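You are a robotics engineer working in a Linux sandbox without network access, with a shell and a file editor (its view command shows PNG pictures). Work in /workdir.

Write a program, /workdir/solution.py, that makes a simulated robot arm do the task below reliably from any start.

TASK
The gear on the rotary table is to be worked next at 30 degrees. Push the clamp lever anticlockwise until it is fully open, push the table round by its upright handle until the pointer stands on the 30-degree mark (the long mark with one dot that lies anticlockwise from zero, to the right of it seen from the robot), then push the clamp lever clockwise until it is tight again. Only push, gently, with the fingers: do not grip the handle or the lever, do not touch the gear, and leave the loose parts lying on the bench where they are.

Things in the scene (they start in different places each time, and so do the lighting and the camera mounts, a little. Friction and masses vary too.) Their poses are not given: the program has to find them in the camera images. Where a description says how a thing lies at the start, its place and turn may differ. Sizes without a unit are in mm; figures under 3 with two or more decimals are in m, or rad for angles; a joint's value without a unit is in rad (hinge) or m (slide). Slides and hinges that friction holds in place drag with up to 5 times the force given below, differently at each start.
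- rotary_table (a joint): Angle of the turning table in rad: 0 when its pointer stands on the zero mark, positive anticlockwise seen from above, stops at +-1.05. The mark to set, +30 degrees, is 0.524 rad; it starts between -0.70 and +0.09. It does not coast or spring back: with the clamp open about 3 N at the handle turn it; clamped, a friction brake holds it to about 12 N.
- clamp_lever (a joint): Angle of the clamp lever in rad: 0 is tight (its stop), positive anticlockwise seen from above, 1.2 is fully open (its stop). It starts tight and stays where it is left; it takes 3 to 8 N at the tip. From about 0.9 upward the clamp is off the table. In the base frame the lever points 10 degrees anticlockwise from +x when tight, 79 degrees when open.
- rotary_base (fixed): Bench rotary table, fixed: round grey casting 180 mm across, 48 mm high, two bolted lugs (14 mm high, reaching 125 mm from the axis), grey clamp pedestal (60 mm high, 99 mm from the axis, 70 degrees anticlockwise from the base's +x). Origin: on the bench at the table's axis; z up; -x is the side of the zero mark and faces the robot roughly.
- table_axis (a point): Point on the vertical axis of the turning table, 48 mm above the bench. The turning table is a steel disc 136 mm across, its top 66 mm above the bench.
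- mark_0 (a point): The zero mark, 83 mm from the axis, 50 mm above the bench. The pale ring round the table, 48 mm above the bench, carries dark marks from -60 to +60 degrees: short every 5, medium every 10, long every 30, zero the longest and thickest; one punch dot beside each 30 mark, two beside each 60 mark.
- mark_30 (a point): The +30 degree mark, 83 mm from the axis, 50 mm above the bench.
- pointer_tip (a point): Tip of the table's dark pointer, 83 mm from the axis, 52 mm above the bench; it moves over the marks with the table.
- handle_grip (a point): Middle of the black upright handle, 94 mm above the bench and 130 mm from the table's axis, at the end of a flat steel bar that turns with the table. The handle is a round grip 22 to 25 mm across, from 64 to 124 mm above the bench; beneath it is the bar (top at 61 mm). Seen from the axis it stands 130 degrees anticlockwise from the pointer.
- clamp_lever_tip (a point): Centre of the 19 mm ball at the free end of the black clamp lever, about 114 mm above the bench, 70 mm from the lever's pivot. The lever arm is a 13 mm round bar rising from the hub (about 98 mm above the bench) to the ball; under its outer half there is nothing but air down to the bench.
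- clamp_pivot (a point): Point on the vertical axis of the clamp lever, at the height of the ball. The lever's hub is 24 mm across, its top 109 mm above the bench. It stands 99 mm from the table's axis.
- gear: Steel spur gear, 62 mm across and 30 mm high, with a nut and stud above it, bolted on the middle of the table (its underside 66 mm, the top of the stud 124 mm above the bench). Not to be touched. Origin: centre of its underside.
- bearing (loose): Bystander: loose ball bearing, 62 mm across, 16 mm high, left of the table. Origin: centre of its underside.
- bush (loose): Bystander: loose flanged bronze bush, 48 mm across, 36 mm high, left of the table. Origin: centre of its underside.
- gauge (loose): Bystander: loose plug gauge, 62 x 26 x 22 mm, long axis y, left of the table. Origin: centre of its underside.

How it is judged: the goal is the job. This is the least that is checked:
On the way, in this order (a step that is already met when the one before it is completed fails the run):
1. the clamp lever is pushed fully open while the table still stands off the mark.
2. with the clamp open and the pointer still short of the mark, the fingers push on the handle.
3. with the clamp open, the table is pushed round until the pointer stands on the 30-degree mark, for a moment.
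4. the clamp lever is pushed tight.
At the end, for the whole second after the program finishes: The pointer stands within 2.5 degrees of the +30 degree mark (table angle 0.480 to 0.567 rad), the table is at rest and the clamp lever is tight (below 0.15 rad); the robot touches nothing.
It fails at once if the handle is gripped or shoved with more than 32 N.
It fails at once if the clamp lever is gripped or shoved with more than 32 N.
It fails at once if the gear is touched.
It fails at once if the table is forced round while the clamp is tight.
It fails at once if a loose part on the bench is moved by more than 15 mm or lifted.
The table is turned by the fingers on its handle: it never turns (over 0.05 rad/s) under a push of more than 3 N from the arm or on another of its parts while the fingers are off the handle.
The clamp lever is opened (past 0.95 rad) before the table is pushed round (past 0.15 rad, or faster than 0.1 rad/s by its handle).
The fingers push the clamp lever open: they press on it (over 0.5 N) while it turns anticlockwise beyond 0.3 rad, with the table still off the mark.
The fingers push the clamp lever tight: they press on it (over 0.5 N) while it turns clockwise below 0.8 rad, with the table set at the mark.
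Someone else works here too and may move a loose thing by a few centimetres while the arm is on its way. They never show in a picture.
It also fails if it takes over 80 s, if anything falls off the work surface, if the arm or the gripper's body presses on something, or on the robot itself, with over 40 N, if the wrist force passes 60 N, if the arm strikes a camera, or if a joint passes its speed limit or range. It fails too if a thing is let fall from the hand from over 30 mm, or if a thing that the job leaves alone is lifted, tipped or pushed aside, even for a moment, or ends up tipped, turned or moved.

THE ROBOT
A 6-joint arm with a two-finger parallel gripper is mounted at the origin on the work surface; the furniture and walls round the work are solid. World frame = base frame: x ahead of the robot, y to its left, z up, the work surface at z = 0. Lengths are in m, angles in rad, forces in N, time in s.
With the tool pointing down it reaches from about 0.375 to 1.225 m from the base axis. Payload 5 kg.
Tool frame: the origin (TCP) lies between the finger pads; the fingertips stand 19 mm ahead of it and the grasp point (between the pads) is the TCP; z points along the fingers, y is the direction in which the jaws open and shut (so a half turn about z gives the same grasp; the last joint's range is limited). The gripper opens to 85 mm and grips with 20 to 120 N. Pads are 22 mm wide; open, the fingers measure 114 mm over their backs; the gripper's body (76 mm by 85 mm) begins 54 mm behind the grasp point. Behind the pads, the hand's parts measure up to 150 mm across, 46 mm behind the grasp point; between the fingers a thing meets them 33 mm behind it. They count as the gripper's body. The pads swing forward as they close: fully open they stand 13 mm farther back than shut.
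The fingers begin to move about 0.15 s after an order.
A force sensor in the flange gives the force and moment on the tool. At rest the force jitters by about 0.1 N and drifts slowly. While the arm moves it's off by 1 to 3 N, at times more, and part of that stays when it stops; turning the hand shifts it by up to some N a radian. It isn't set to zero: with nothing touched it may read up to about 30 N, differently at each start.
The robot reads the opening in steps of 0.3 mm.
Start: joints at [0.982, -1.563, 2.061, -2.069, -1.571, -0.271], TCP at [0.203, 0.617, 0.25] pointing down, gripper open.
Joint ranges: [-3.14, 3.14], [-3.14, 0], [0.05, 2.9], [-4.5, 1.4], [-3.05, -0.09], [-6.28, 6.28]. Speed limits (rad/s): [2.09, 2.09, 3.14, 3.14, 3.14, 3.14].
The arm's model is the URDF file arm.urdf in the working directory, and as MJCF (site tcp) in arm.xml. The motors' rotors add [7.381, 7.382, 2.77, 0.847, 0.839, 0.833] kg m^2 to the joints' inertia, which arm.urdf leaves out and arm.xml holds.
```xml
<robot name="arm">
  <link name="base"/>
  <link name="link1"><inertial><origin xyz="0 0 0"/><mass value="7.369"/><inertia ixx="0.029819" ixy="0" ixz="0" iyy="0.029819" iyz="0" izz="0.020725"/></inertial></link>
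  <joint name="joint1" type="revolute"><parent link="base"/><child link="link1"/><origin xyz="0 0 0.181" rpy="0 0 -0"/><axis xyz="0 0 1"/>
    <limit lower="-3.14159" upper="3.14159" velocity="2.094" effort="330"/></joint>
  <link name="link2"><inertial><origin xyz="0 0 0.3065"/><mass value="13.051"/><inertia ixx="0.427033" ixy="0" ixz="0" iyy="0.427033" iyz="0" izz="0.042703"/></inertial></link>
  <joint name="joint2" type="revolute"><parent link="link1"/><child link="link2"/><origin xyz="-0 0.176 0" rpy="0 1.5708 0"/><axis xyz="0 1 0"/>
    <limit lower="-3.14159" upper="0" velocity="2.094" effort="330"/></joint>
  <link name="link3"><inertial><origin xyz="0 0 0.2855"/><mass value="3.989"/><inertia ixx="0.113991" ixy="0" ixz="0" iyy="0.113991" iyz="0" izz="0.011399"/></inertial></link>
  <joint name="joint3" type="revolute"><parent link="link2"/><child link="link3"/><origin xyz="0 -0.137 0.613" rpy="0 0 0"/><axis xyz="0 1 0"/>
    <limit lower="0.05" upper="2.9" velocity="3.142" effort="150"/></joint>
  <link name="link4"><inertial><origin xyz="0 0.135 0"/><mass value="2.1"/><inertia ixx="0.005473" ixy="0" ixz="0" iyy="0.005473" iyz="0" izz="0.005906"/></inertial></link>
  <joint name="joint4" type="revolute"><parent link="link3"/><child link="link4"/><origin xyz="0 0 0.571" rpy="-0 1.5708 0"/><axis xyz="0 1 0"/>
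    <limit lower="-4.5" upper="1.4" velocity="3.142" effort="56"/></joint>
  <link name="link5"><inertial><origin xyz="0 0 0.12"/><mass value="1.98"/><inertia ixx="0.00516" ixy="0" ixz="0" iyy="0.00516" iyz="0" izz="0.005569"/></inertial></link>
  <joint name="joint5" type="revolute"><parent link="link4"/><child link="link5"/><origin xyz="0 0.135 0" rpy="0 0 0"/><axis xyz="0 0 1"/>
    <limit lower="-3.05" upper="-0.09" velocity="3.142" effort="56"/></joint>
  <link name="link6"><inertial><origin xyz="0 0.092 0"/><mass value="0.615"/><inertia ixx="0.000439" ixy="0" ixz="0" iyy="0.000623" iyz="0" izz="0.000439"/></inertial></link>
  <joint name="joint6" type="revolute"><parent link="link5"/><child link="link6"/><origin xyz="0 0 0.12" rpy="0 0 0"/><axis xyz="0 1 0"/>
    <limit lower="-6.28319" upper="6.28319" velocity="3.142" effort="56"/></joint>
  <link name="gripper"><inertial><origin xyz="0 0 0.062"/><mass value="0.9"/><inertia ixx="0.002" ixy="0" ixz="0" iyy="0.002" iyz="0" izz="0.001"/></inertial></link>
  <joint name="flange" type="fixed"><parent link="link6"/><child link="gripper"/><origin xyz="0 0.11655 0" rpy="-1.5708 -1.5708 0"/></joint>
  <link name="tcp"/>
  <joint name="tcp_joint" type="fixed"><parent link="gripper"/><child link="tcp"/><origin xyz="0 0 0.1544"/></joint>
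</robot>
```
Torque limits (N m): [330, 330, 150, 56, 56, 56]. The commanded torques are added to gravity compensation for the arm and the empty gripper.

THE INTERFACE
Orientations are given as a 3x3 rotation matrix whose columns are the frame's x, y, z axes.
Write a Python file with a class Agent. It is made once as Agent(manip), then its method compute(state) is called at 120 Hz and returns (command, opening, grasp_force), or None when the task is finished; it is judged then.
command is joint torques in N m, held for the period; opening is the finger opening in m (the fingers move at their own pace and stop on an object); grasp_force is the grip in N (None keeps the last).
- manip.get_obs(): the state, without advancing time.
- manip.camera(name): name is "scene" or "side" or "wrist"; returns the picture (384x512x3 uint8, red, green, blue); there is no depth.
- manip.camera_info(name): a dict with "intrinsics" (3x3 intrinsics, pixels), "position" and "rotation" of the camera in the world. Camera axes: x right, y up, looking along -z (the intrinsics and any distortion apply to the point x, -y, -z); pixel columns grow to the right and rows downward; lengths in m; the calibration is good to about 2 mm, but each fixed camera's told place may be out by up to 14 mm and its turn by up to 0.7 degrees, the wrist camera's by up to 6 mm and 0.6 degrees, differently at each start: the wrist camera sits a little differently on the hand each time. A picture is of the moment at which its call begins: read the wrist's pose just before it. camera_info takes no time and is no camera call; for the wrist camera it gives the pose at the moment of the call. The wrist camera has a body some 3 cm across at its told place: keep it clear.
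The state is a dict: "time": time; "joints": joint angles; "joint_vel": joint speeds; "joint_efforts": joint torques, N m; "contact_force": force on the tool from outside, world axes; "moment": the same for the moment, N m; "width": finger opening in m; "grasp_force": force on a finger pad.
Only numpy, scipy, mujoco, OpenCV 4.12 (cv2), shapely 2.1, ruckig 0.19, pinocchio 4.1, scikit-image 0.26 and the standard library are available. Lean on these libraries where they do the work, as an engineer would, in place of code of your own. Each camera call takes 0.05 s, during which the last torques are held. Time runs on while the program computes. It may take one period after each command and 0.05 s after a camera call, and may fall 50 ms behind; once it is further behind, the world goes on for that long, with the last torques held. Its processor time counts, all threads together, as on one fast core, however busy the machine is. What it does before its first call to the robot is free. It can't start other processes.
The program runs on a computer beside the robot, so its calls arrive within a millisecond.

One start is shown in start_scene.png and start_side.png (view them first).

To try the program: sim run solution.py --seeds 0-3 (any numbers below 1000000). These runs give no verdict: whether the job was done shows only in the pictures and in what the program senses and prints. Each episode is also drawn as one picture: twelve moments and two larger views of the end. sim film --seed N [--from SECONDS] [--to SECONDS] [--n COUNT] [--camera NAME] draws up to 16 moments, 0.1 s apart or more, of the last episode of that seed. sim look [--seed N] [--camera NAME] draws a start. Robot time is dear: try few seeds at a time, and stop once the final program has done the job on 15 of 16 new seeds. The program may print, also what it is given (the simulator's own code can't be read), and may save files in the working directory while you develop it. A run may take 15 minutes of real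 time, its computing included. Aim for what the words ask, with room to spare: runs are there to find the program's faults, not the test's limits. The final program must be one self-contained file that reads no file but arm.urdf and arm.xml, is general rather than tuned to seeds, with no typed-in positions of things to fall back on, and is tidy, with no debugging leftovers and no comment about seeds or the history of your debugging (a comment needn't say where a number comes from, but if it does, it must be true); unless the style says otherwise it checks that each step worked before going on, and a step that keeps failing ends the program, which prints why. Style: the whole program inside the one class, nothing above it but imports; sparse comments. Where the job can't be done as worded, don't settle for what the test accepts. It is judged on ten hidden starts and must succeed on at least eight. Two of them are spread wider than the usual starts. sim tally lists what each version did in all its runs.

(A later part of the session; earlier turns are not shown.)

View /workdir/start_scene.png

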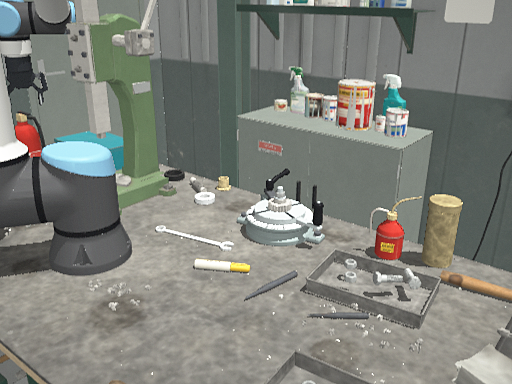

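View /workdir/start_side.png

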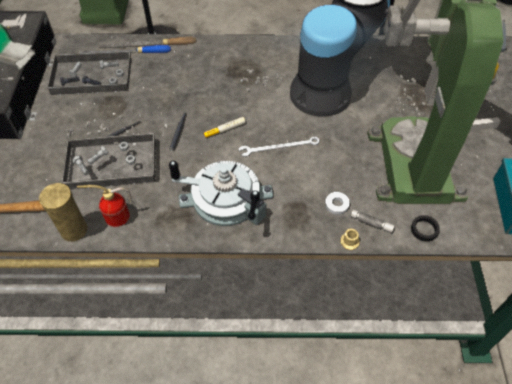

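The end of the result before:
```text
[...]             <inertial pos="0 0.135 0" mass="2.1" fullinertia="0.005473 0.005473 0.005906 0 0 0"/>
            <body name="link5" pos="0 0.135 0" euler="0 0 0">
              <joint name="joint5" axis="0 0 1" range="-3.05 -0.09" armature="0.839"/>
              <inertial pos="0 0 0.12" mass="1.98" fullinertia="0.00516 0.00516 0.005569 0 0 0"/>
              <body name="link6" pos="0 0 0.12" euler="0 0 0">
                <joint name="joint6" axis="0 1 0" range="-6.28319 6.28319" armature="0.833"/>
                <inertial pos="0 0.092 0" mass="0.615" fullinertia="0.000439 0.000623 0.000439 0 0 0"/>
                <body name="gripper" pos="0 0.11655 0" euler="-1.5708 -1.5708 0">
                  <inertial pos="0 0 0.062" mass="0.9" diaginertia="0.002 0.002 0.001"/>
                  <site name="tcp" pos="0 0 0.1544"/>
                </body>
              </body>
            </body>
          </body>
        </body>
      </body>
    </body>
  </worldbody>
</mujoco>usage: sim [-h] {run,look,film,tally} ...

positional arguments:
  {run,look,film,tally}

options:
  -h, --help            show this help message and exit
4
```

```bash
cd /workdir; sim run --help; sim look --help; sim film --help; ls pics
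cat > probe.py <<'E'
import numpy as np, cv2, pickle
class Agent:
    def __init__(s,m):
        s.m=m
        print(m.get_obs())
        for n in ("scene","side","wrist"):
            print(n,m.camera_info(n))
            cv2.imwrite(f"/workdir/p_{n}.png",m.camera(n)[:,:,::-1])
    def compute(s,st): return None
E
sim run probe.py --seeds 0
```

```text
usage: sim run [-h] [--seeds SEEDS] [--film] program

positional arguments:
  program

options:
  -h, --help     show this help message and exit
  --seeds SEEDS
  --film
usage: sim look [-h] [--seed SEED] [--camera CAMERA]

options:
  -h, --help       show this help message and exit
  --seed SEED
  --camera CAMERA
usage: sim film [-h] [--seed SEED] [--from START] [--to STOP] [--n N]
                [--camera CAMERA]

options:
  -h, --help       show this help message and exit
  --seed SEED
  --from START
  --to STOP
  --n N
  --camera CAMERA
seed 0: ran (1.45 s)
  peaks (forces smoothed over 0.04 s; joint_speed as a share of its limit): {'wrist_N': 0.38, 'joint_speed': 0.0}
  printed:
    {'time': 0.0, 'joints': array([ 0.98199828, -1.56291709,  2.06204209, -2.06851868, -1.57079974,
           -0.27100445]), 'joint_vel': array([ 7.58090505e-04, -4.39968048e-04, -1.52935625e-03, -6.39951575e-04,
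           -1.26006740e-03, -5.00698495e-05]), 'joint_efforts': array([ 5.09484475e-03, -4.21869872e+01, -4.14350687e+01, -4.11738489e+00,
           -8.59555529e-04,  2.47624314e-03]), 'contact_force': array([ 2.71624015,  5.00072614, -8.36218921]), 'moment': array([ 0.12551343, -0.16069221, -0.05406192]), 'grasp_force': 0.0, 'width': 0.08544900000000001}
    scene {'intrinsics': array([[494.65351755,   0.        , 254.35505858],
           [  0.        , 494.65351755, 186.99282766],
           [  0.        ,   0.        ,   1.        ]]), 'position': array([-0.57425199, -0.97042743,  0.60093735]), 'rotation': array([[ 0.60956223,  0.31581312, -0.72711482],
           [-0.79190192,  0.20046272, -0.57680676],
           [-0.03640373,  0.92740324,  0.37228752]])}
    side {'intrinsics': array([[526.15595832,   0.        , 260.40082845],
           [  0.        , 526.15595832, 186.76186478],
           [  0.        ,   0.        ,   1.        ]]), 'position': array([ 1.16452296, -0.17356535,  1.16532604]), 'rotation': array([[-2.61732160e-03, -8.16327834e-01,  5.77582909e-01],
           [ 9.99985458e-01,  5.86866507e-04,  5.36089097e-03],
           [-4.71520858e-03,  5.77588541e-01,  8.16314427e-01]])}
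    wrist {'intrinsics': array([[427.69238354,   0.        , 246.33327953],
           [  0.        , 427.69238354, 192.77531288],
           [  0.        ,   0.        ,   1.        ]]), 'position': array([0.23802414, 0.69448361, 0.3730487 ]), 'rotation': array([[ 0.95014604,  0.29427078,  0.10308836],
           [-0.31180369,  0.8977495 ,  0.31116603],
           [-0.00098045, -0.32779651,  0.94474784]])}
1 run
```

```bash
cd /workdir; ls pics; for s in 1 2 3 4; do sim look --seed $s; done; ls pics
```

View /workdir/p_wrist.png

```text
picture: /workdir/pics/look_1.png
picture: /workdir/pics/look_2.png
picture: /workdir/pics/look_3.png
picture: /workdir/pics/look_4.png
look_1.png
look_2.png
look_3.png
look_4.png
```

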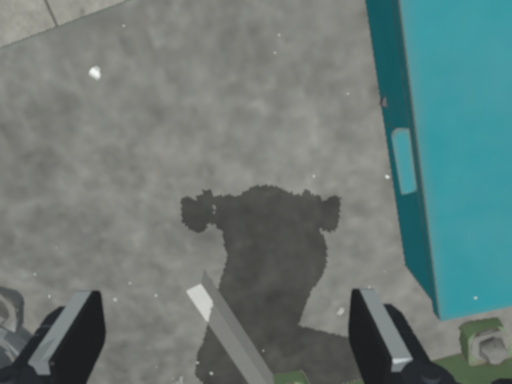

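```bash
cd /workdir; python3 -c "
import cv2,numpy as np
im=[cv2.imread(f'pics/look_{i}.png') for i in (1,2,3,4)]
print(im[0].shape)
cv2.imwrite('m.png',np.vstack(im) if im[0].shape[1]>600 else np.vstack([np.hstack(im[:2]),np.hstack(im[2:])]))
cv2.imwrite('m2.png',cv2.resize(np.hstack([cv2.imread('p_scene.png'),cv2.imread('p_side.png')]),None,fx=1.9,fy=1.9,interpolation=cv2.INTER_CUBIC))"
```

View /workdir/m.png

View /workdir/m2.png

```text
(384, 512, 3)
```

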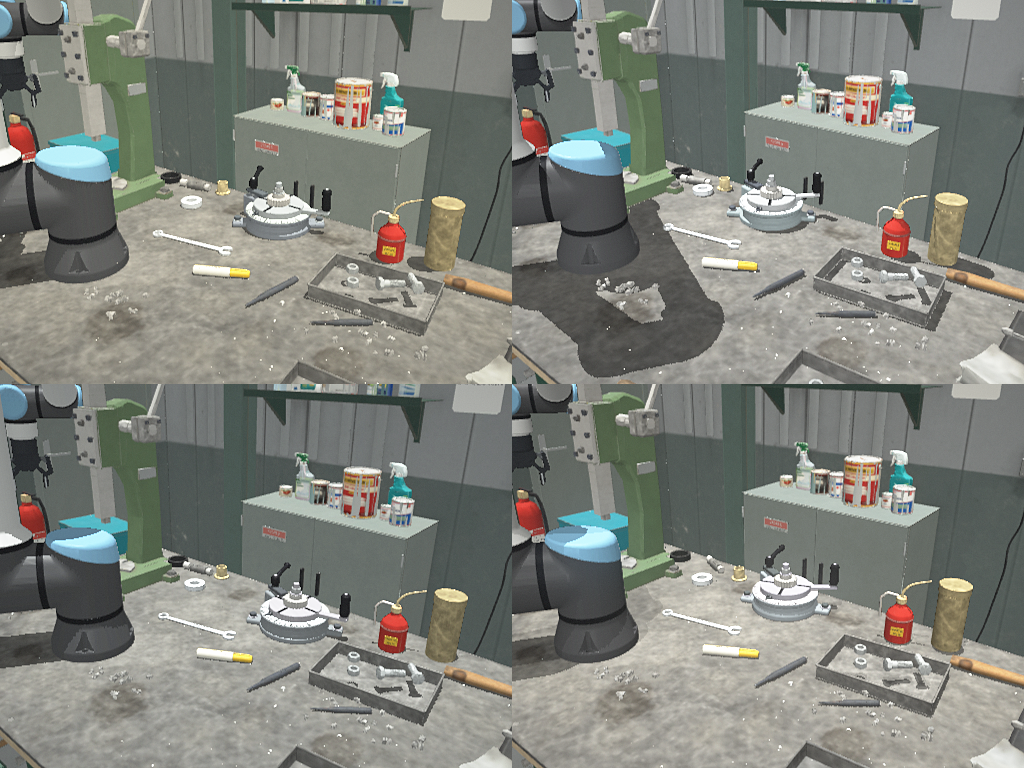

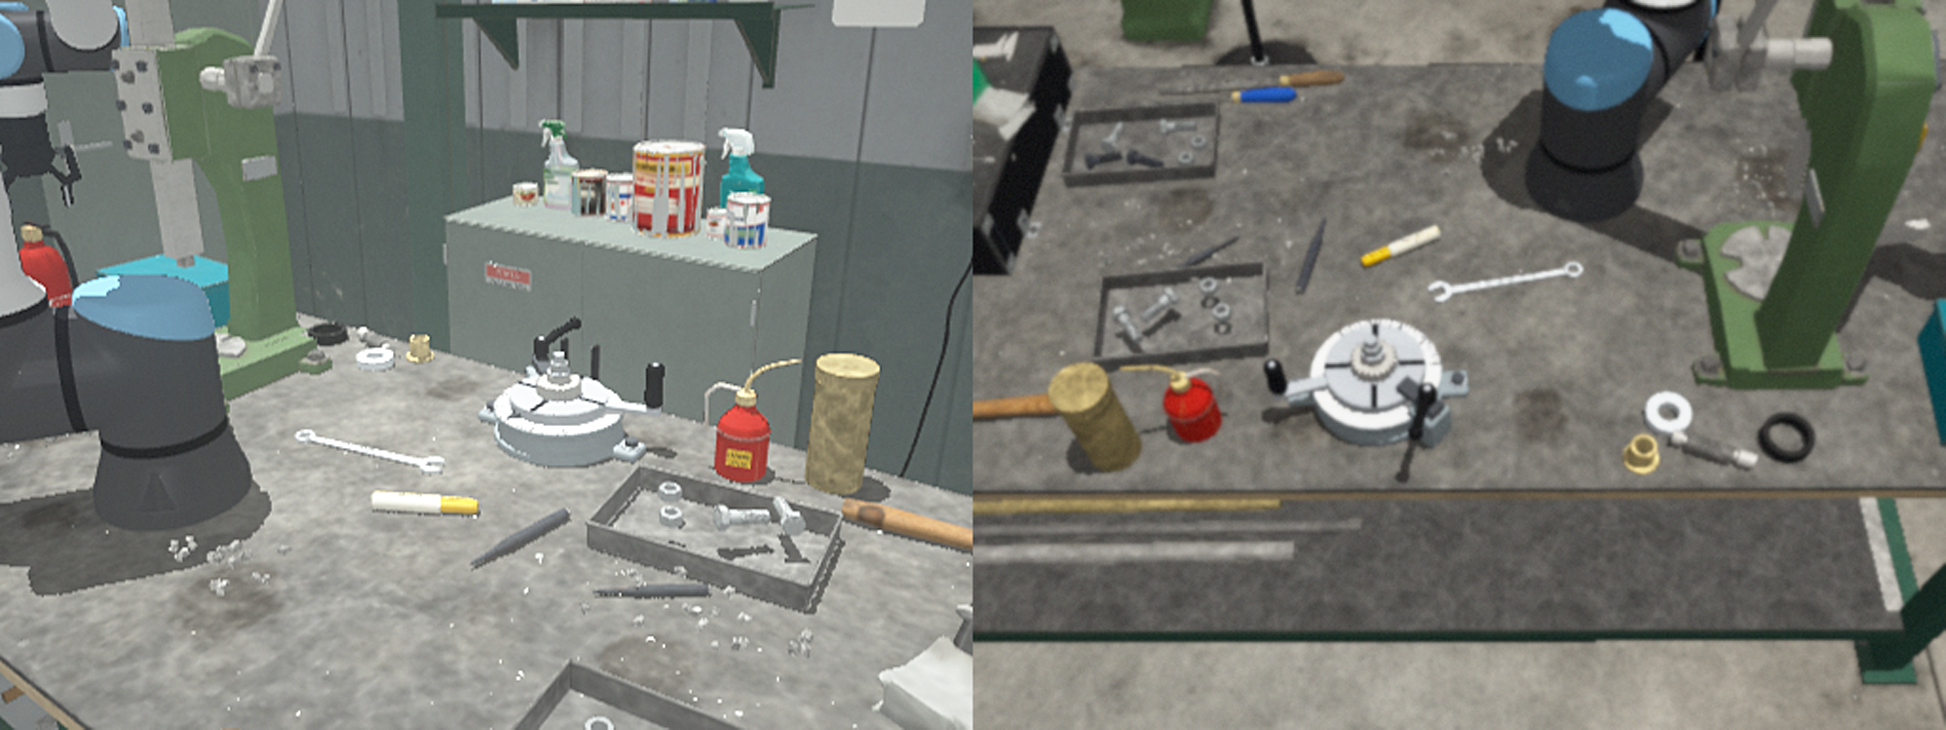

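```bash
cd /workdir; for s in 1 2 3 4; do sim look --seed $s --camera side; done; ls pics; python3 -c "
import cv2,numpy as np,glob
a=cv2.imread('p_scene.png')[:230,:230];b=cv2.imread('p_side.png')[:230,282:]
cv2.imwrite('m2.png',cv2.resize(np.hstack([a,b]),None,fx=4,fy=4,interpolation=cv2.INTER_CUBIC))"
```

View /workdir/m2.png

```text
picture: /workdir/pics/look_5.png
picture: /workdir/pics/look_6.png
picture: /workdir/pics/look_7.png
picture: /workdir/pics/look_8.png
look_1.png
look_2.png
look_3.png
look_4.png
look_5.png
look_6.png
look_7.png
look_8.png
```

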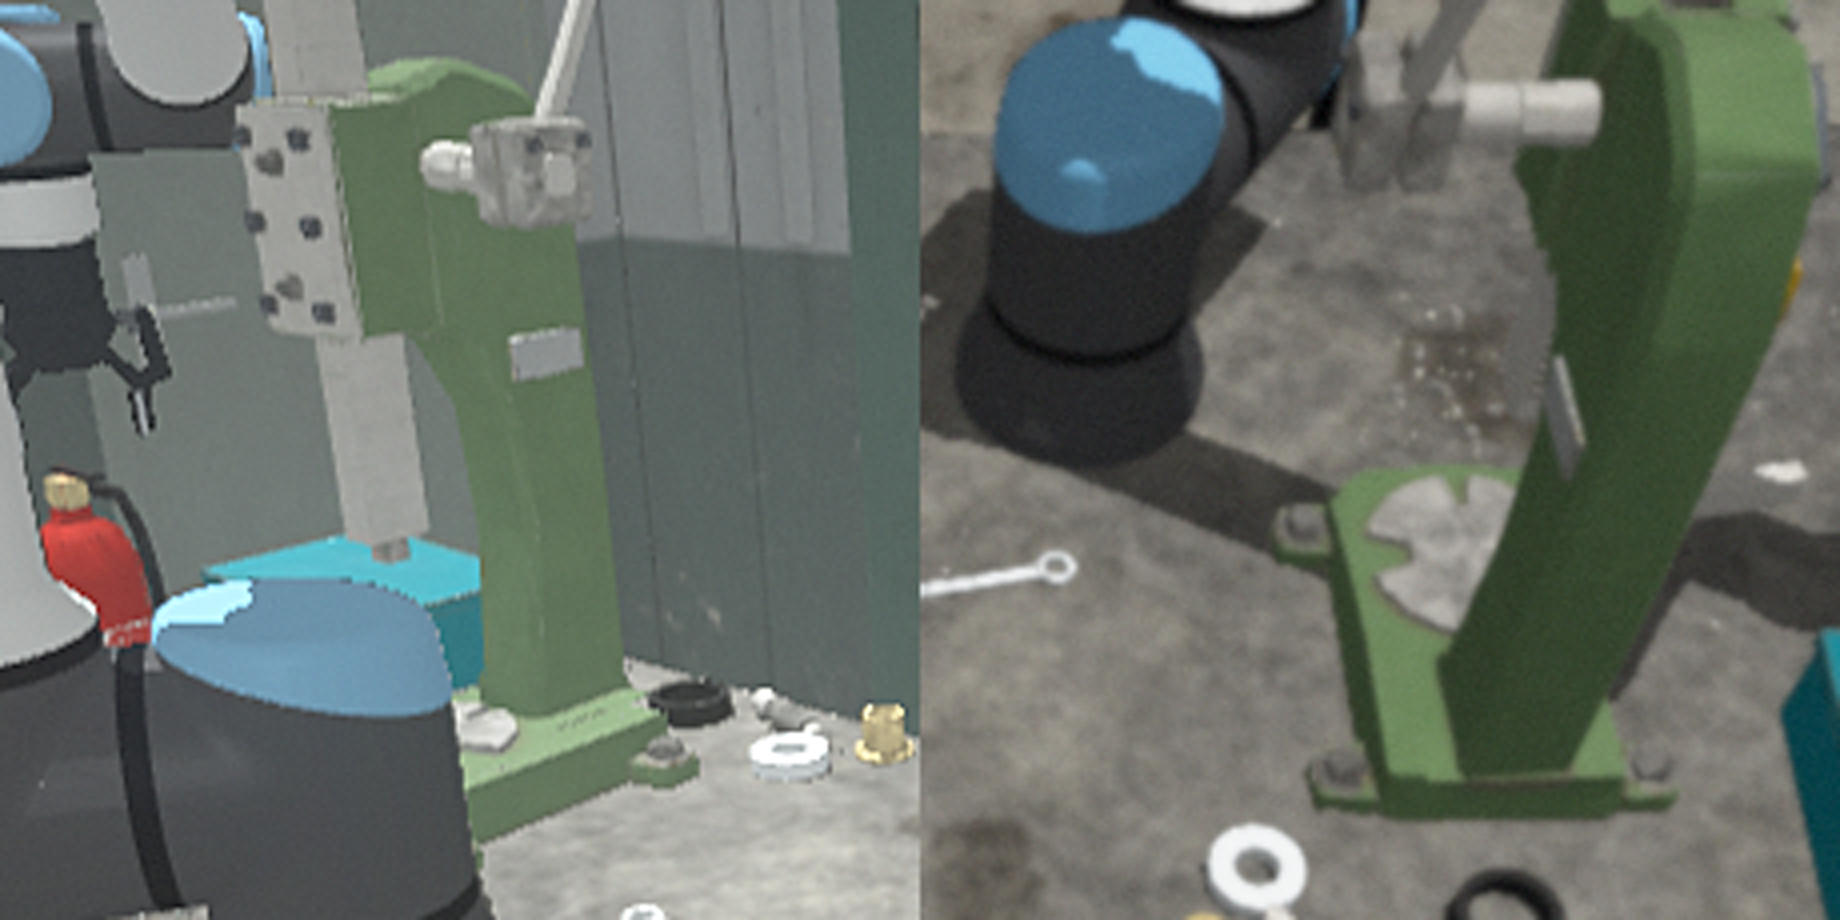

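```bash
cd /workdir; cat > geo.py <<'E'
import numpy as np
S=dict(K=(494.65,254.355,186.99),p=np.array([-0.57425199, -0.97042743,  0.60093735]),R=np.array([[ 0.60956223,  0.31581312, -0.72711482],[-0.79190192,  0.20046272, -0.57680676],[-0.03640373,  0.92740324,  0.37228752]]))
D=dict(K=(526.156,260.4,186.76),p=np.array([ 1.16452296, -0.17356535,  1.16532604]),R=np.array([[-2.61732160e-03, -8.16327834e-01,  5.77582909e-01],[ 9.99985458e-01,  5.86866507e-04,  5.36089097e-03],[-4.71520858e-03,  5.77588541e-01,  8.16314427e-01]]))
def ray(c,u,v):
    f,cx,cy=c['K'];d=c['R']@np.array([(u-cx)/f,-(v-cy)/f,-1]);return d/np.linalg.norm(d)
def tri(a,b):
    r1,r2=ray(S,*a),ray(D,*b);t=np.linalg.lstsq(np.c_[r1,-r2],D['p']-S['p'],rcond=None)[0]
    return (S['p']+t[0]*r1).round(3),(D['p']+t[1]*r2).round(3)
def pl(c,u,v,z=0,ax=2):
    r=ray(c,u,v);return (c['p']+r*(z-c['p'][ax])/r[ax]).round(3)
s=lambda x,y:(x/4,y/4)
d=lambda x,y:((x-920)/4+282,y/4)
print('hub',tri(s(540,170),d(1390,115)))
print('shaft',tri(s(430,165),d(1595,110)))
print('plate',tri(s(545,352),d(1565,410)))
print('bolt',tri(s(665,750),d(1340,770)))
for p in [(1305,520),(1650,765),(1400,470),(1500,465)]:print(pl(D,*d(*p),0.04))
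print('lever',pl(S,*s(545,115),0.2,1),pl(S,*s(582,0),0.2,1))
print('ram',pl(S,*s(315,0),0.33,1),pl(S,*s(385,540),0.33,1),pl(S,*s(240,105),0.3,1),pl(S,*s(440,60),0.3,1))
print('table',tri((558/1.9,355/1.9),((1372-973)/1.9,340/1.9)))
print('handle',tri((655/1.9,368/1.9),((1273-973)/1.9,368/1.9)))
print('ball',tri((575/1.9,323/1.9),((1418-973)/1.9,432/1.9)))
print('can',tri((748/1.9,395/1.9),((1180-973)/1.9,380/1.9)), 'spout',tri((800/1.9,360/1.9),((1122-973)/1.9,368/1.9)))
print('mallet',tri((848/1.9,365/1.9),((1078-973)/1.9,385/1.9)))
print('base',pl(D,(1585-973)/1.9,175/1.9), 'edge',pl(D,200,258))
E
python3 geo.py; python3 -c "
import cv2,numpy as np
im=[cv2.imread(f'pics/look_{i}.png') for i in (5,6,7,8)]
cv2.imwrite('m.png',np.vstack([np.hstack(im[:2]),np.hstack(im[2:])]))"; sim film --seed 0 --n 2; sim film --seed 0 --camera foo
```

View /workdir/m.png

```text
hub (array([0.295, 0.099, 0.481]), array([0.294, 0.101, 0.484]))
shaft (array([0.288, 0.205, 0.482]), array([0.288, 0.205, 0.482]))
plate (array([0.368, 0.208, 0.341]), array([0.364, 0.213, 0.347]))
bolt (array([0.386, 0.145, 0.031]), array([0.383, 0.149, 0.035]))
[0.172 0.152 0.04 ]
[0.383 0.349 0.04 ]
[0.124 0.227 0.04 ]
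[0.119 0.3   0.04 ]
lever [0.388 0.2   0.507] [0.434 0.2   0.582]
ram [0.303 0.33  0.589] [0.29  0.33  0.199] [0.212 0.3   0.525] [0.38  0.3   0.544]
table (array([ 0.413, -0.316,  0.124]), array([ 0.406, -0.304,  0.127]))
handle (array([ 0.452, -0.442,  0.119]), array([ 0.445, -0.428,  0.12 ]))
ball (array([ 0.549, -0.257,  0.116]), array([ 0.54 , -0.241,  0.121]))
can (array([ 0.462, -0.566,  0.107]), array([ 0.454, -0.548,  0.106])) spout (array([ 0.478, -0.621,  0.161]), array([ 0.471, -0.604,  0.158]))
mallet (array([ 0.5  , -0.671,  0.158]), array([ 0.494, -0.654,  0.154]))
base [-0.02  0.01  0.  ] edge [ 0.556 -0.33   0.   ]
picture: /workdir/pics/part_0_0.png
refused: cameras: scene, side, wrist
```

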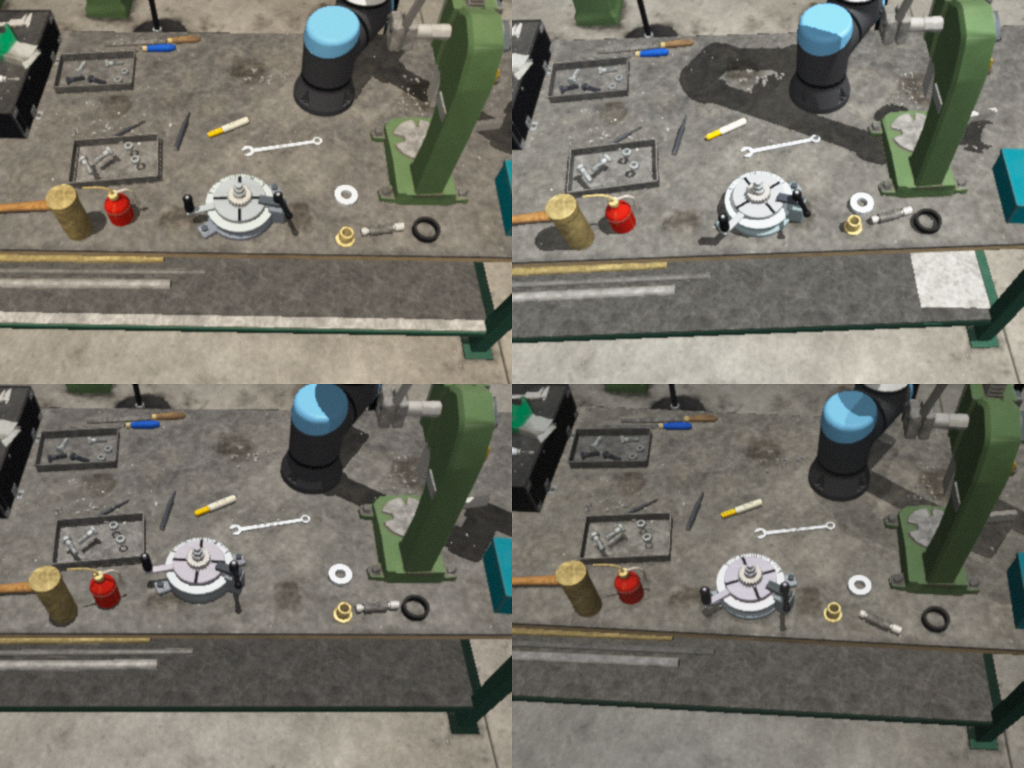

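```bash
cd /workdir; mkdir -p d; cat > core.py <<'E'
import numpy as np, cv2, pickle, mujoco, time
from scipy.spatial.transform import Rotation
class Agent:
    DT=1/120
    def __init__(s,m):
        s.manip=m
        s.model=mujoco.MjModel.from_xml_path("arm.xml"); s.model.opt.gravity[:]=0
        s.data=mujoco.MjData(s.model)
        s.state=m.get_obs()
        s.q=s.state["joints"].copy(); s.v=np.zeros(6); s.a=np.zeros(6); s.I=np.zeros(6)
        s.opening=0.0; s.job=s.run(); s.log=[]; s.shots=[]
    def fk(s,q):
        s.data.qpos[:]=q; mujoco.mj_kinematics(s.model,s.data)
        return s.data.site_xpos[0].copy(), s.data.site_xmat[0].reshape(3,3).copy()
    def ik(s,p,R,q):
        q=q.copy();J=np.zeros((6,6))
        for _ in range(60):
            p0,R0=s.fk(q); e=np.r_[p-p0,Rotation.from_matrix(R@R0.T).as_rotvec()]
            if abs(e).max()<1e-6:break
            mujoco.mj_comPos(s.model,s.data);mujoco.mj_jacSite(s.model,s.data,J[:3],J[3:],0)
            d=np.linalg.solve(J,e); q+=d*min(1,.3/abs(d).max())
        return q
    def down(s,y):
        c,n=np.cos(y),np.sin(y);return np.array([[c,n,0],[n,-c,0],[0,0,-1.]])
    def compute(s,st):
        s.state=st
        try: next(s.job)
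        except StopIteration:
            pickle.dump((s.log,s.shots),open(f"/workdir/d/{s.TAG}_{time.time():.3f}.pkl","wb"));return None
        q,v=st["joints"],st["joint_vel"]
        e=s.q-q; w=25
        s.I=np.clip(s.I+e*s.DT,-.002,.002)
        s.data.qpos[:]=q;s.data.qvel[:]=v;s.data.qacc[:]=s.a+w*w*(e+5*s.I)+1.6*w*(s.v-v)
        mujoco.mj_inverse(s.model,s.data)
        s.log.append(np.r_[st["time"],q,e,v,st["contact_force"],s.data.qfrc_inverse,st["width"]])
        return s.data.qfrc_inverse.copy(),s.opening,20
    def movej(s,q1,T):
        q0=s.q.copy();t0=s.state["time"];d=q1-q0
        while True:
            u=min(1,(s.state["time"]-t0)/T)
            s.q=q0+d*(10*u**3-15*u**4+6*u**5);s.v=d*30*u*u*(1-u)**2/T;s.a=d*60*u*(1-u)*(1-2*u)/T/T
            yield
            if u>=1:return
    def wait(s,T):
        t0=s.state["time"]
        while s.state["time"]<t0+T:yield
    def shot(s,n="wrist"):
        q=s.manip.get_obs()["joints"];i=s.manip.camera_info(n);s.shots.append((n,s.fk(q),i,s.manip.camera(n)))
        yield
E
cp core.py t1.py; cat >> t1.py <<'E'
    TAG="t1"
    def run(s):
        def cfg(q1,q2,q3,tilt=0,q5=-1.571,q6=-.271): return np.array([q1,q2,q3,-np.pi/2-q2-q3+tilt,q5,q6])
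        yield from s.movej(cfg(1.1,-1.65,.5),2.5)
        yield from s.wait(.4); yield from s.shot(); print(s.fk(s.q)[0])
        yield from s.movej(cfg(1.1,-1.65,.5,0,-1.571+.7),1.5)
        yield from s.wait(.4); yield from s.shot(); print(s.fk(s.q))
        yield from s.movej(cfg(1.1,-1.65,.5,0,-1.571-.7),2)
        yield from s.wait(.4); yield from s.shot(); print(s.fk(s.q))
E
sim run t1.py --seeds 0; python3 -c "
import pickle,glob,cv2,numpy as np
l,s=pickle.load(open(sorted(glob.glob('d/t1*'))[-1],'rb'));l=np.array(l)
np.set_printoptions(precision=4,suppress=True,linewidth=200)
print(l[::30,[0,7,8,9,10,11,12,19,20,21,22,23,24,25,26,27,28]])
cv2.imwrite('m.png',np.hstack([x[3] for x in s])[:,:,::-1])"; ls pics
```

View /workdir/m.png

```text
seed 0: ran (8.7 s)
  peaks (forces smoothed over 0.04 s; joint_speed as a share of its limit): {'wrist_N': 1.44, 'joint_speed': 0.42}
  printed:
    [-0.01678811  0.3504937   1.04231492]
    (array([-0.17236051,  0.42967562,  1.10599502]), array([[ 0.25453816,  0.77829497, -0.57399239],
           [ 0.95157029, -0.09575496,  0.29213862],
           [ 0.1724074 , -0.62055453, -0.76497566]]))
    (array([0.13876136, 0.27132451, 1.10606683]), array([[ 0.25459961,  0.77806955,  0.57427067],
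           [ 0.95153617, -0.09563   , -0.29229066],
           [-0.17250496,  0.6208564 , -0.76470868]]))
seed 0 drawn, picture: /workdir/pics/film_2_0.png
1 run
[[  0.       0.       0.       0.       0.       0.       0.       2.7162   5.0007  -8.3622  -0.3033   0.3558   0.3731   0.0496   0.0403   0.0017   0.0854]
 [  0.25     0.      -0.       0.       0.      -0.      -0.       2.5675   4.7602  -9.7632   0.849   -2.8046  -5.5096   0.7675  -0.0328  -0.0063   0.0732]
 [  0.5      0.       0.      -0.0001   0.0002   0.       0.       2.435    4.6656  -9.6071   1.0794  -3.9142  -8.605    1.1622   0.0049  -0.0227   0.036 ]
 [  0.75     0.       0.      -0.0001   0.0003   0.      -0.       0.8712   4.3167  -9.1799   1.8886  -5.7583  -8.076    1.3212   0.0819  -0.0179   0.0003]
 [  1.       0.       0.      -0.0001   0.0002   0.      -0.       3.288    6.4029 -10.4907   1.7323  -6.3959  -5.3843   1.2979  -0.0103   0.0424   0.    ]
 [  1.25    -0.       0.      -0.       0.0001   0.       0.       2.4025   6.5186  -8.239    1.0012  -2.9259  -1.6107   0.9718  -0.0197   0.0182   0.    ]
 [  1.5     -0.       0.      -0.      -0.       0.      -0.       2.6886   7.3545  -7.6802  -0.1701   0.9815   2.6042   0.4716   0.0329  -0.0008   0.    ]
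 [  1.75    -0.       0.       0.0001  -0.0002  -0.       0.       1.3886   6.1776  -7.9807  -1.2718   6.8623   6.1492  -0.2917  -0.0192   0.0474   0.    ]
 [  2.      -0.      -0.       0.      -0.0002   0.       0.       1.203    4.3856  -7.7215  -2.016    9.2989   7.1967  -0.8537  -0.0238   0.0067   0.    ]
 [  2.25     0.      -0.0001   0.0001  -0.0002  -0.       0.       1.4339   4.6864  -7.7629  -0.6836   5.2858   5.1226  -0.8008  -0.0161   0.019    0.    ]
 [  2.5      0.      -0.       0.0001  -0.0001   0.       0.       1.6445   5.4417  -8.5677   0.1915   0.0177  -0.2888   0.0159   0.0529   0.0035   0.    ]
 [  2.75     0.       0.       0.      -0.0001   0.       0.       1.7051   5.5652  -8.798    0.358    0.288    0.0365  -0.0208   0.026    0.0447   0.    ]
 [  3.05     0.      -0.       0.0001  -0.       0.      -0.       2.3554   5.2657  -8.6587  -0.177   -0.8819  -0.247   -0.0365   0.8277   0.0186   0.    ]
 [  3.3      0.      -0.      -0.       0.       0.0001   0.       2.3276   4.6589  -8.8343  -0.2338  -2.0227  -0.5684   0.0292   1.8221   0.0177   0.    ]
 [  3.55     0.       0.       0.       0.       0.0002   0.       2.4989   4.1732  -8.9543  -0.2374  -0.2982  -0.0991   0.0256   1.277    0.0328   0.    ]
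 [  3.8     -0.      -0.      -0.       0.       0.0001  -0.       2.2302   4.6831  -6.6663  -0.142   -0.6356  -0.1773   0.0049  -0.0008  -0.0421   0.    ]
 [  4.05    -0.      -0.      -0.      -0.      -0.0001  -0.       1.9046   5.1893  -6.5055   0.2852   0.2033   0.1733   0.0092  -1.2087  -0.0185   0.    ]
 [  4.3     -0.      -0.       0.      -0.      -0.0002   0.       2.1504   5.0131  -6.2264  -0.0113  -0.9091  -0.2228   0.0199  -1.1958   0.0105   0.    ]
 [  4.55     0.       0.       0.      -0.      -0.0002   0.       2.2125   5.2381  -6.5184   0.1745  -0.3013  -0.261    0.0117  -0.0252   0.0252   0.    ]
 [  4.8      0.       0.       0.       0.      -0.      -0.       2.0683   5.1085  -6.6032   0.3228  -0.3284  -0.2511   0.0034  -0.0051  -0.0168   0.    ]
 [  5.1     -0.       0.       0.      -0.      -0.0001   0.       1.0899   5.2538  -6.4461  -0.0235  -0.5129  -0.039    0.0324  -1.2464  -0.0039   0.    ]
 [  5.35    -0.       0.       0.      -0.      -0.0002   0.       1.4513   5.499   -5.0786   0.1234  -1.4619  -0.4689   0.0582  -2.0927   0.0055   0.    ]
 [  5.6      0.       0.      -0.      -0.      -0.0002   0.       0.7741   5.9905  -6.3966  -0.23     1.0881   0.2681  -0.0419  -1.931    0.0422   0.    ]
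 [  5.85     0.      -0.       0.      -0.      -0.0002   0.       1.4142   4.9178  -8.746   -0.2113  -0.1875  -0.0622  -0.0513  -1.0569   0.0068   0.    ]
 [  6.1     -0.      -0.       0.       0.      -0.0001  -0.       2.2506   6.0062  -8.6537  -0.4803   1.0121   0.2368  -0.0062   0.0117  -0.0109   0.    ]
 [  6.35     0.       0.       0.      -0.       0.0001  -0.       1.8172   4.4477  -9.1383   0.4478  -0.8952  -0.2858   0.0198   1.0713   0.018    0.    ]
 [  6.6     -0.      -0.      -0.      -0.       0.0002   0.       2.3926   4.1156 -10.4934  -0.1535   0.926    0.4765   0.0172   1.477    0.0104   0.    ]
 [  6.85    -0.      -0.      -0.      -0.       0.0002   0.       2.95     4.7557 -10.423   -0.7361   1.1543   0.4774   0.0226   0.6101  -0.0004   0.    ]
 [  7.1      0.      -0.       0.       0.       0.0001   0.       2.3962   5.2538 -10.5945   0.4274  -0.37    -0.2623  -0.0197   0.0258  -0.0331   0.    ]]
film_2_0.png
look_1.png
look_2.png
look_3.png
look_4.png
look_5.png
look_6.png
look_7.png
look_8.png
part_0_0.png
```

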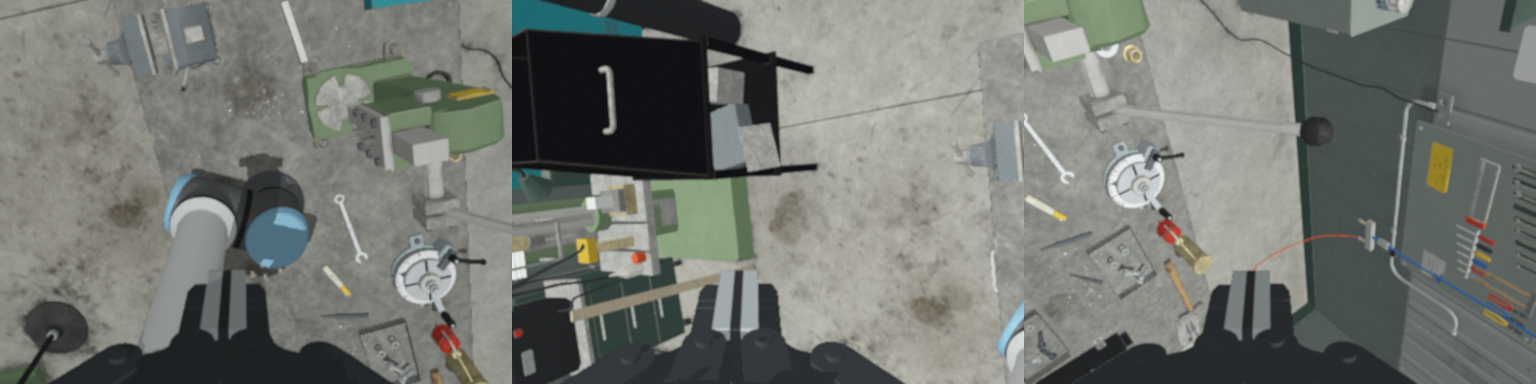

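```bash
cd /workdir; python3 -c "
import pickle,glob,numpy as np
from geo import *
l,s=pickle.load(open(sorted(glob.glob('d/t1*'))[-1],'rb'))
C=[dict(K=(x[2]['intrinsics'][0,0],*x[2]['intrinsics'][:2,2]),p=x[2]['position'],R=x[2]['rotation']) for x in s]
print('ball',pl(C[2],1318-1024,131,0.1,1))
def tri2(c,a,e,b):
    r1,r2=ray(c,*a),ray(e,*b);t=np.linalg.lstsq(np.c_[r1,-r2],e['p']-c['p'],rcond=None)[0]
    return (c['p']+t[0]*r1).round(3),(e['p']+t[1]*r2).round(3)
print('ram',tri2(C[0],(430,152),C[2],(1066-1024,44)))
print('hub',tri2(C[0],(440,208),C[2],(1108-1024,108)))
p,R=s[0][1];print(R.T@(C[0]['p']-p),R.T@C[0]['R'])
"
```

View /workdir/pics/film_2_0.png

```text
hub (array([0.295, 0.099, 0.481]), array([0.294, 0.101, 0.484]))
shaft (array([0.288, 0.205, 0.482]), array([0.288, 0.205, 0.482]))
plate (array([0.368, 0.208, 0.341]), array([0.364, 0.213, 0.347]))
bolt (array([0.386, 0.145, 0.031]), array([0.383, 0.149, 0.035]))
[0.172 0.152 0.04 ]
[0.383 0.349 0.04 ]
[0.124 0.227 0.04 ]
[0.119 0.3   0.04 ]
lever [0.388 0.2   0.507] [0.434 0.2   0.582]
ram [0.303 0.33  0.589] [0.29  0.33  0.199] [0.212 0.3   0.525] [0.38  0.3   0.544]
table (array([ 0.413, -0.316,  0.124]), array([ 0.406, -0.304,  0.127]))
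handle (array([ 0.452, -0.442,  0.119]), array([ 0.445, -0.428,  0.12 ]))
ball (array([ 0.549, -0.257,  0.116]), array([ 0.54 , -0.241,  0.121]))
can (array([ 0.462, -0.566,  0.107]), array([ 0.454, -0.548,  0.106])) spout (array([ 0.478, -0.621,  0.161]), array([ 0.471, -0.604,  0.158]))
mallet (array([ 0.5  , -0.671,  0.158]), array([ 0.494, -0.654,  0.154]))
base [-0.02  0.01  0.  ] edge [ 0.556 -0.33   0.   ]
ball [0.459 0.1   0.8  ]
ram (array([0.221, 0.252, 0.612]), array([0.22 , 0.25 , 0.612]))
hub (array([0.271, 0.12 , 0.509]), array([0.269, 0.116, 0.51 ]))
[ 0.0843823   0.00917816 -0.12361801] [[ 7.04076671e-04  9.45191909e-01  3.26514562e-01]
 [ 9.99999568e-01 -8.63397252e-04  3.43016035e-04]
 [ 6.06127756e-04  3.26514179e-01 -9.45192109e-01]]
```

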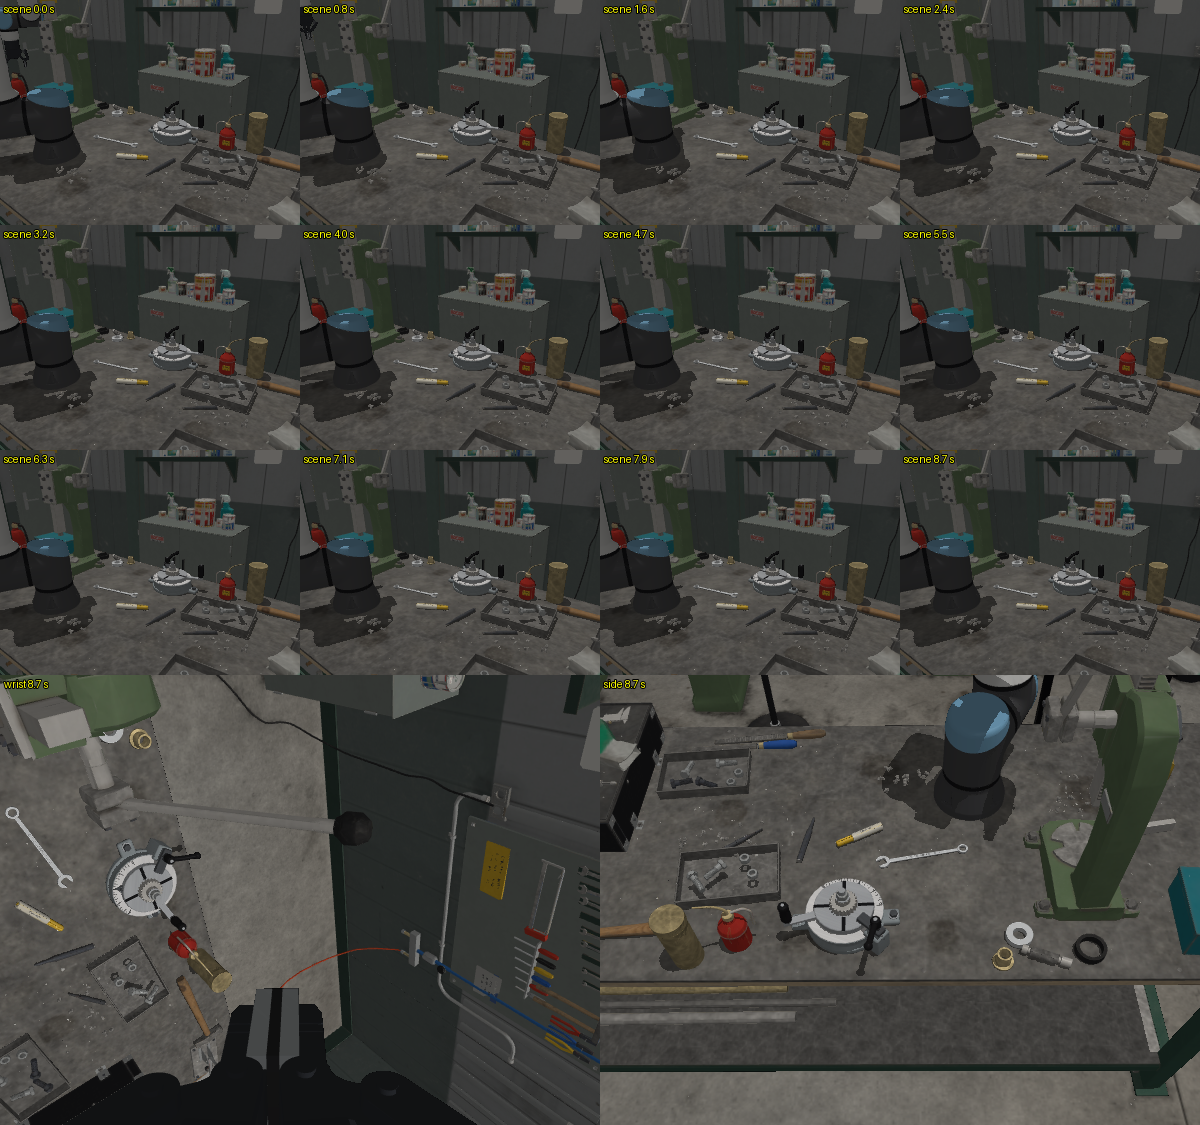

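```bash
cd /workdir; cp core.py t2.py; cat >> t2.py <<'E'
    TAG="t2"
    def run(s):
        s.opening=.085
        def cfg(q1,q2,q3,q6=-.271): return np.array([q1,q2,q3,-np.pi/2-q2-q3,-np.pi/2,q6])
        yield from s.shot("side"); yield from s.shot("scene")
        yield from s.movej(cfg(1.05,-1.57,.6),1.8)
        yield from s.movej(cfg(-.9,-1.57,.6),2.5)
        c=np.array([.42,-.27,0])
        yield from s.movej(s.ik(c+[0,0,.45],s.down(0),s.q),2)
        yield from s.wait(.2); yield from s.shot()
        for y in (0,-np.pi/2,-np.pi,-1.5*np.pi):
            yield from s.movej(s.ik(c+[0,0,.27]+.02*s.down(y)[:,0],s.down(y),s.q),1.5)
            yield from s.wait(.2); yield from s.shot(); print(s.q.round(2))
E
sim run t2.py --seeds 0-3; python3 -c "
import pickle,glob,cv2,numpy as np
r=[]
for f in sorted(glob.glob('d/t2*')):
  l,s=pickle.load(open(f,'rb'));r.append(np.hstack([x[3] for x in s[3:]]))
cv2.imwrite('m.png',np.vstack(r)[:,:,::-1])"
```

View /workdir/m.png

```text
seed 0: ran (15.07 s)
  peaks (forces smoothed over 0.04 s; joint_speed as a share of its limit): {'wrist_N': 2.33, 'joint_speed': 0.7}
  printed:
    [-0.89 -1.83  2.25 -1.99 -1.57 -0.89]
    [-0.95 -1.84  2.26 -1.99 -1.57  0.62]
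    [-0.96 -1.9   2.29 -1.97 -1.57  2.18]
    [-0.9  -1.88  2.29 -1.97 -1.57  3.81]
seed 1: ran (15.07 s)
  peaks (forces smoothed over 0.04 s; joint_speed as a share of its limit): {'wrist_N': 2.33, 'joint_speed': 0.7}
  printed:
    [-0.89 -1.83  2.25 -1.99 -1.57 -0.89]
    [-0.95 -1.84  2.26 -1.99 -1.57  0.62]
    [-0.96 -1.9   2.29 -1.97 -1.57  2.18]
    [-0.9  -1.88  2.29 -1.97 -1.57  3.81]
seed 2: ran (15.07 s)
  peaks (forces smoothed over 0.04 s; joint_speed as a share of its limit): {'wrist_N': 2.33, 'joint_speed': 0.7}
  printed:
    [-0.89 -1.83  2.25 -1.99 -1.57 -0.89]
    [-0.95 -1.84  2.26 -1.99 -1.57  0.62]
    [-0.96 -1.9   2.29 -1.97 -1.57  2.18]
    [-0.9  -1.88  2.29 -1.97 -1.57  3.81]
seed 3: ran (15.07 s)
  peaks (forces smoothed over 0.04 s; joint_speed as a share of its limit): {'wrist_N': 2.33, 'joint_speed': 0.7}
  printed:
    [-0.89 -1.83  2.25 -1.99 -1.57 -0.89]
    [-0.95 -1.84  2.26 -1.99 -1.57  0.62]
    [-0.96 -1.9   2.29 -1.97 -1.57  2.18]
    [-0.9  -1.88  2.29 -1.97 -1.57  3.81]
seed 0 drawn, picture: /workdir/pics/film_6_0.png
seed 1 drawn, picture: /workdir/pics/film_6_1.png
seed 2 drawn, picture: /workdir/pics/film_6_2.png
seed 3 drawn, picture: /workdir/pics/film_6_3.png
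4 run
```

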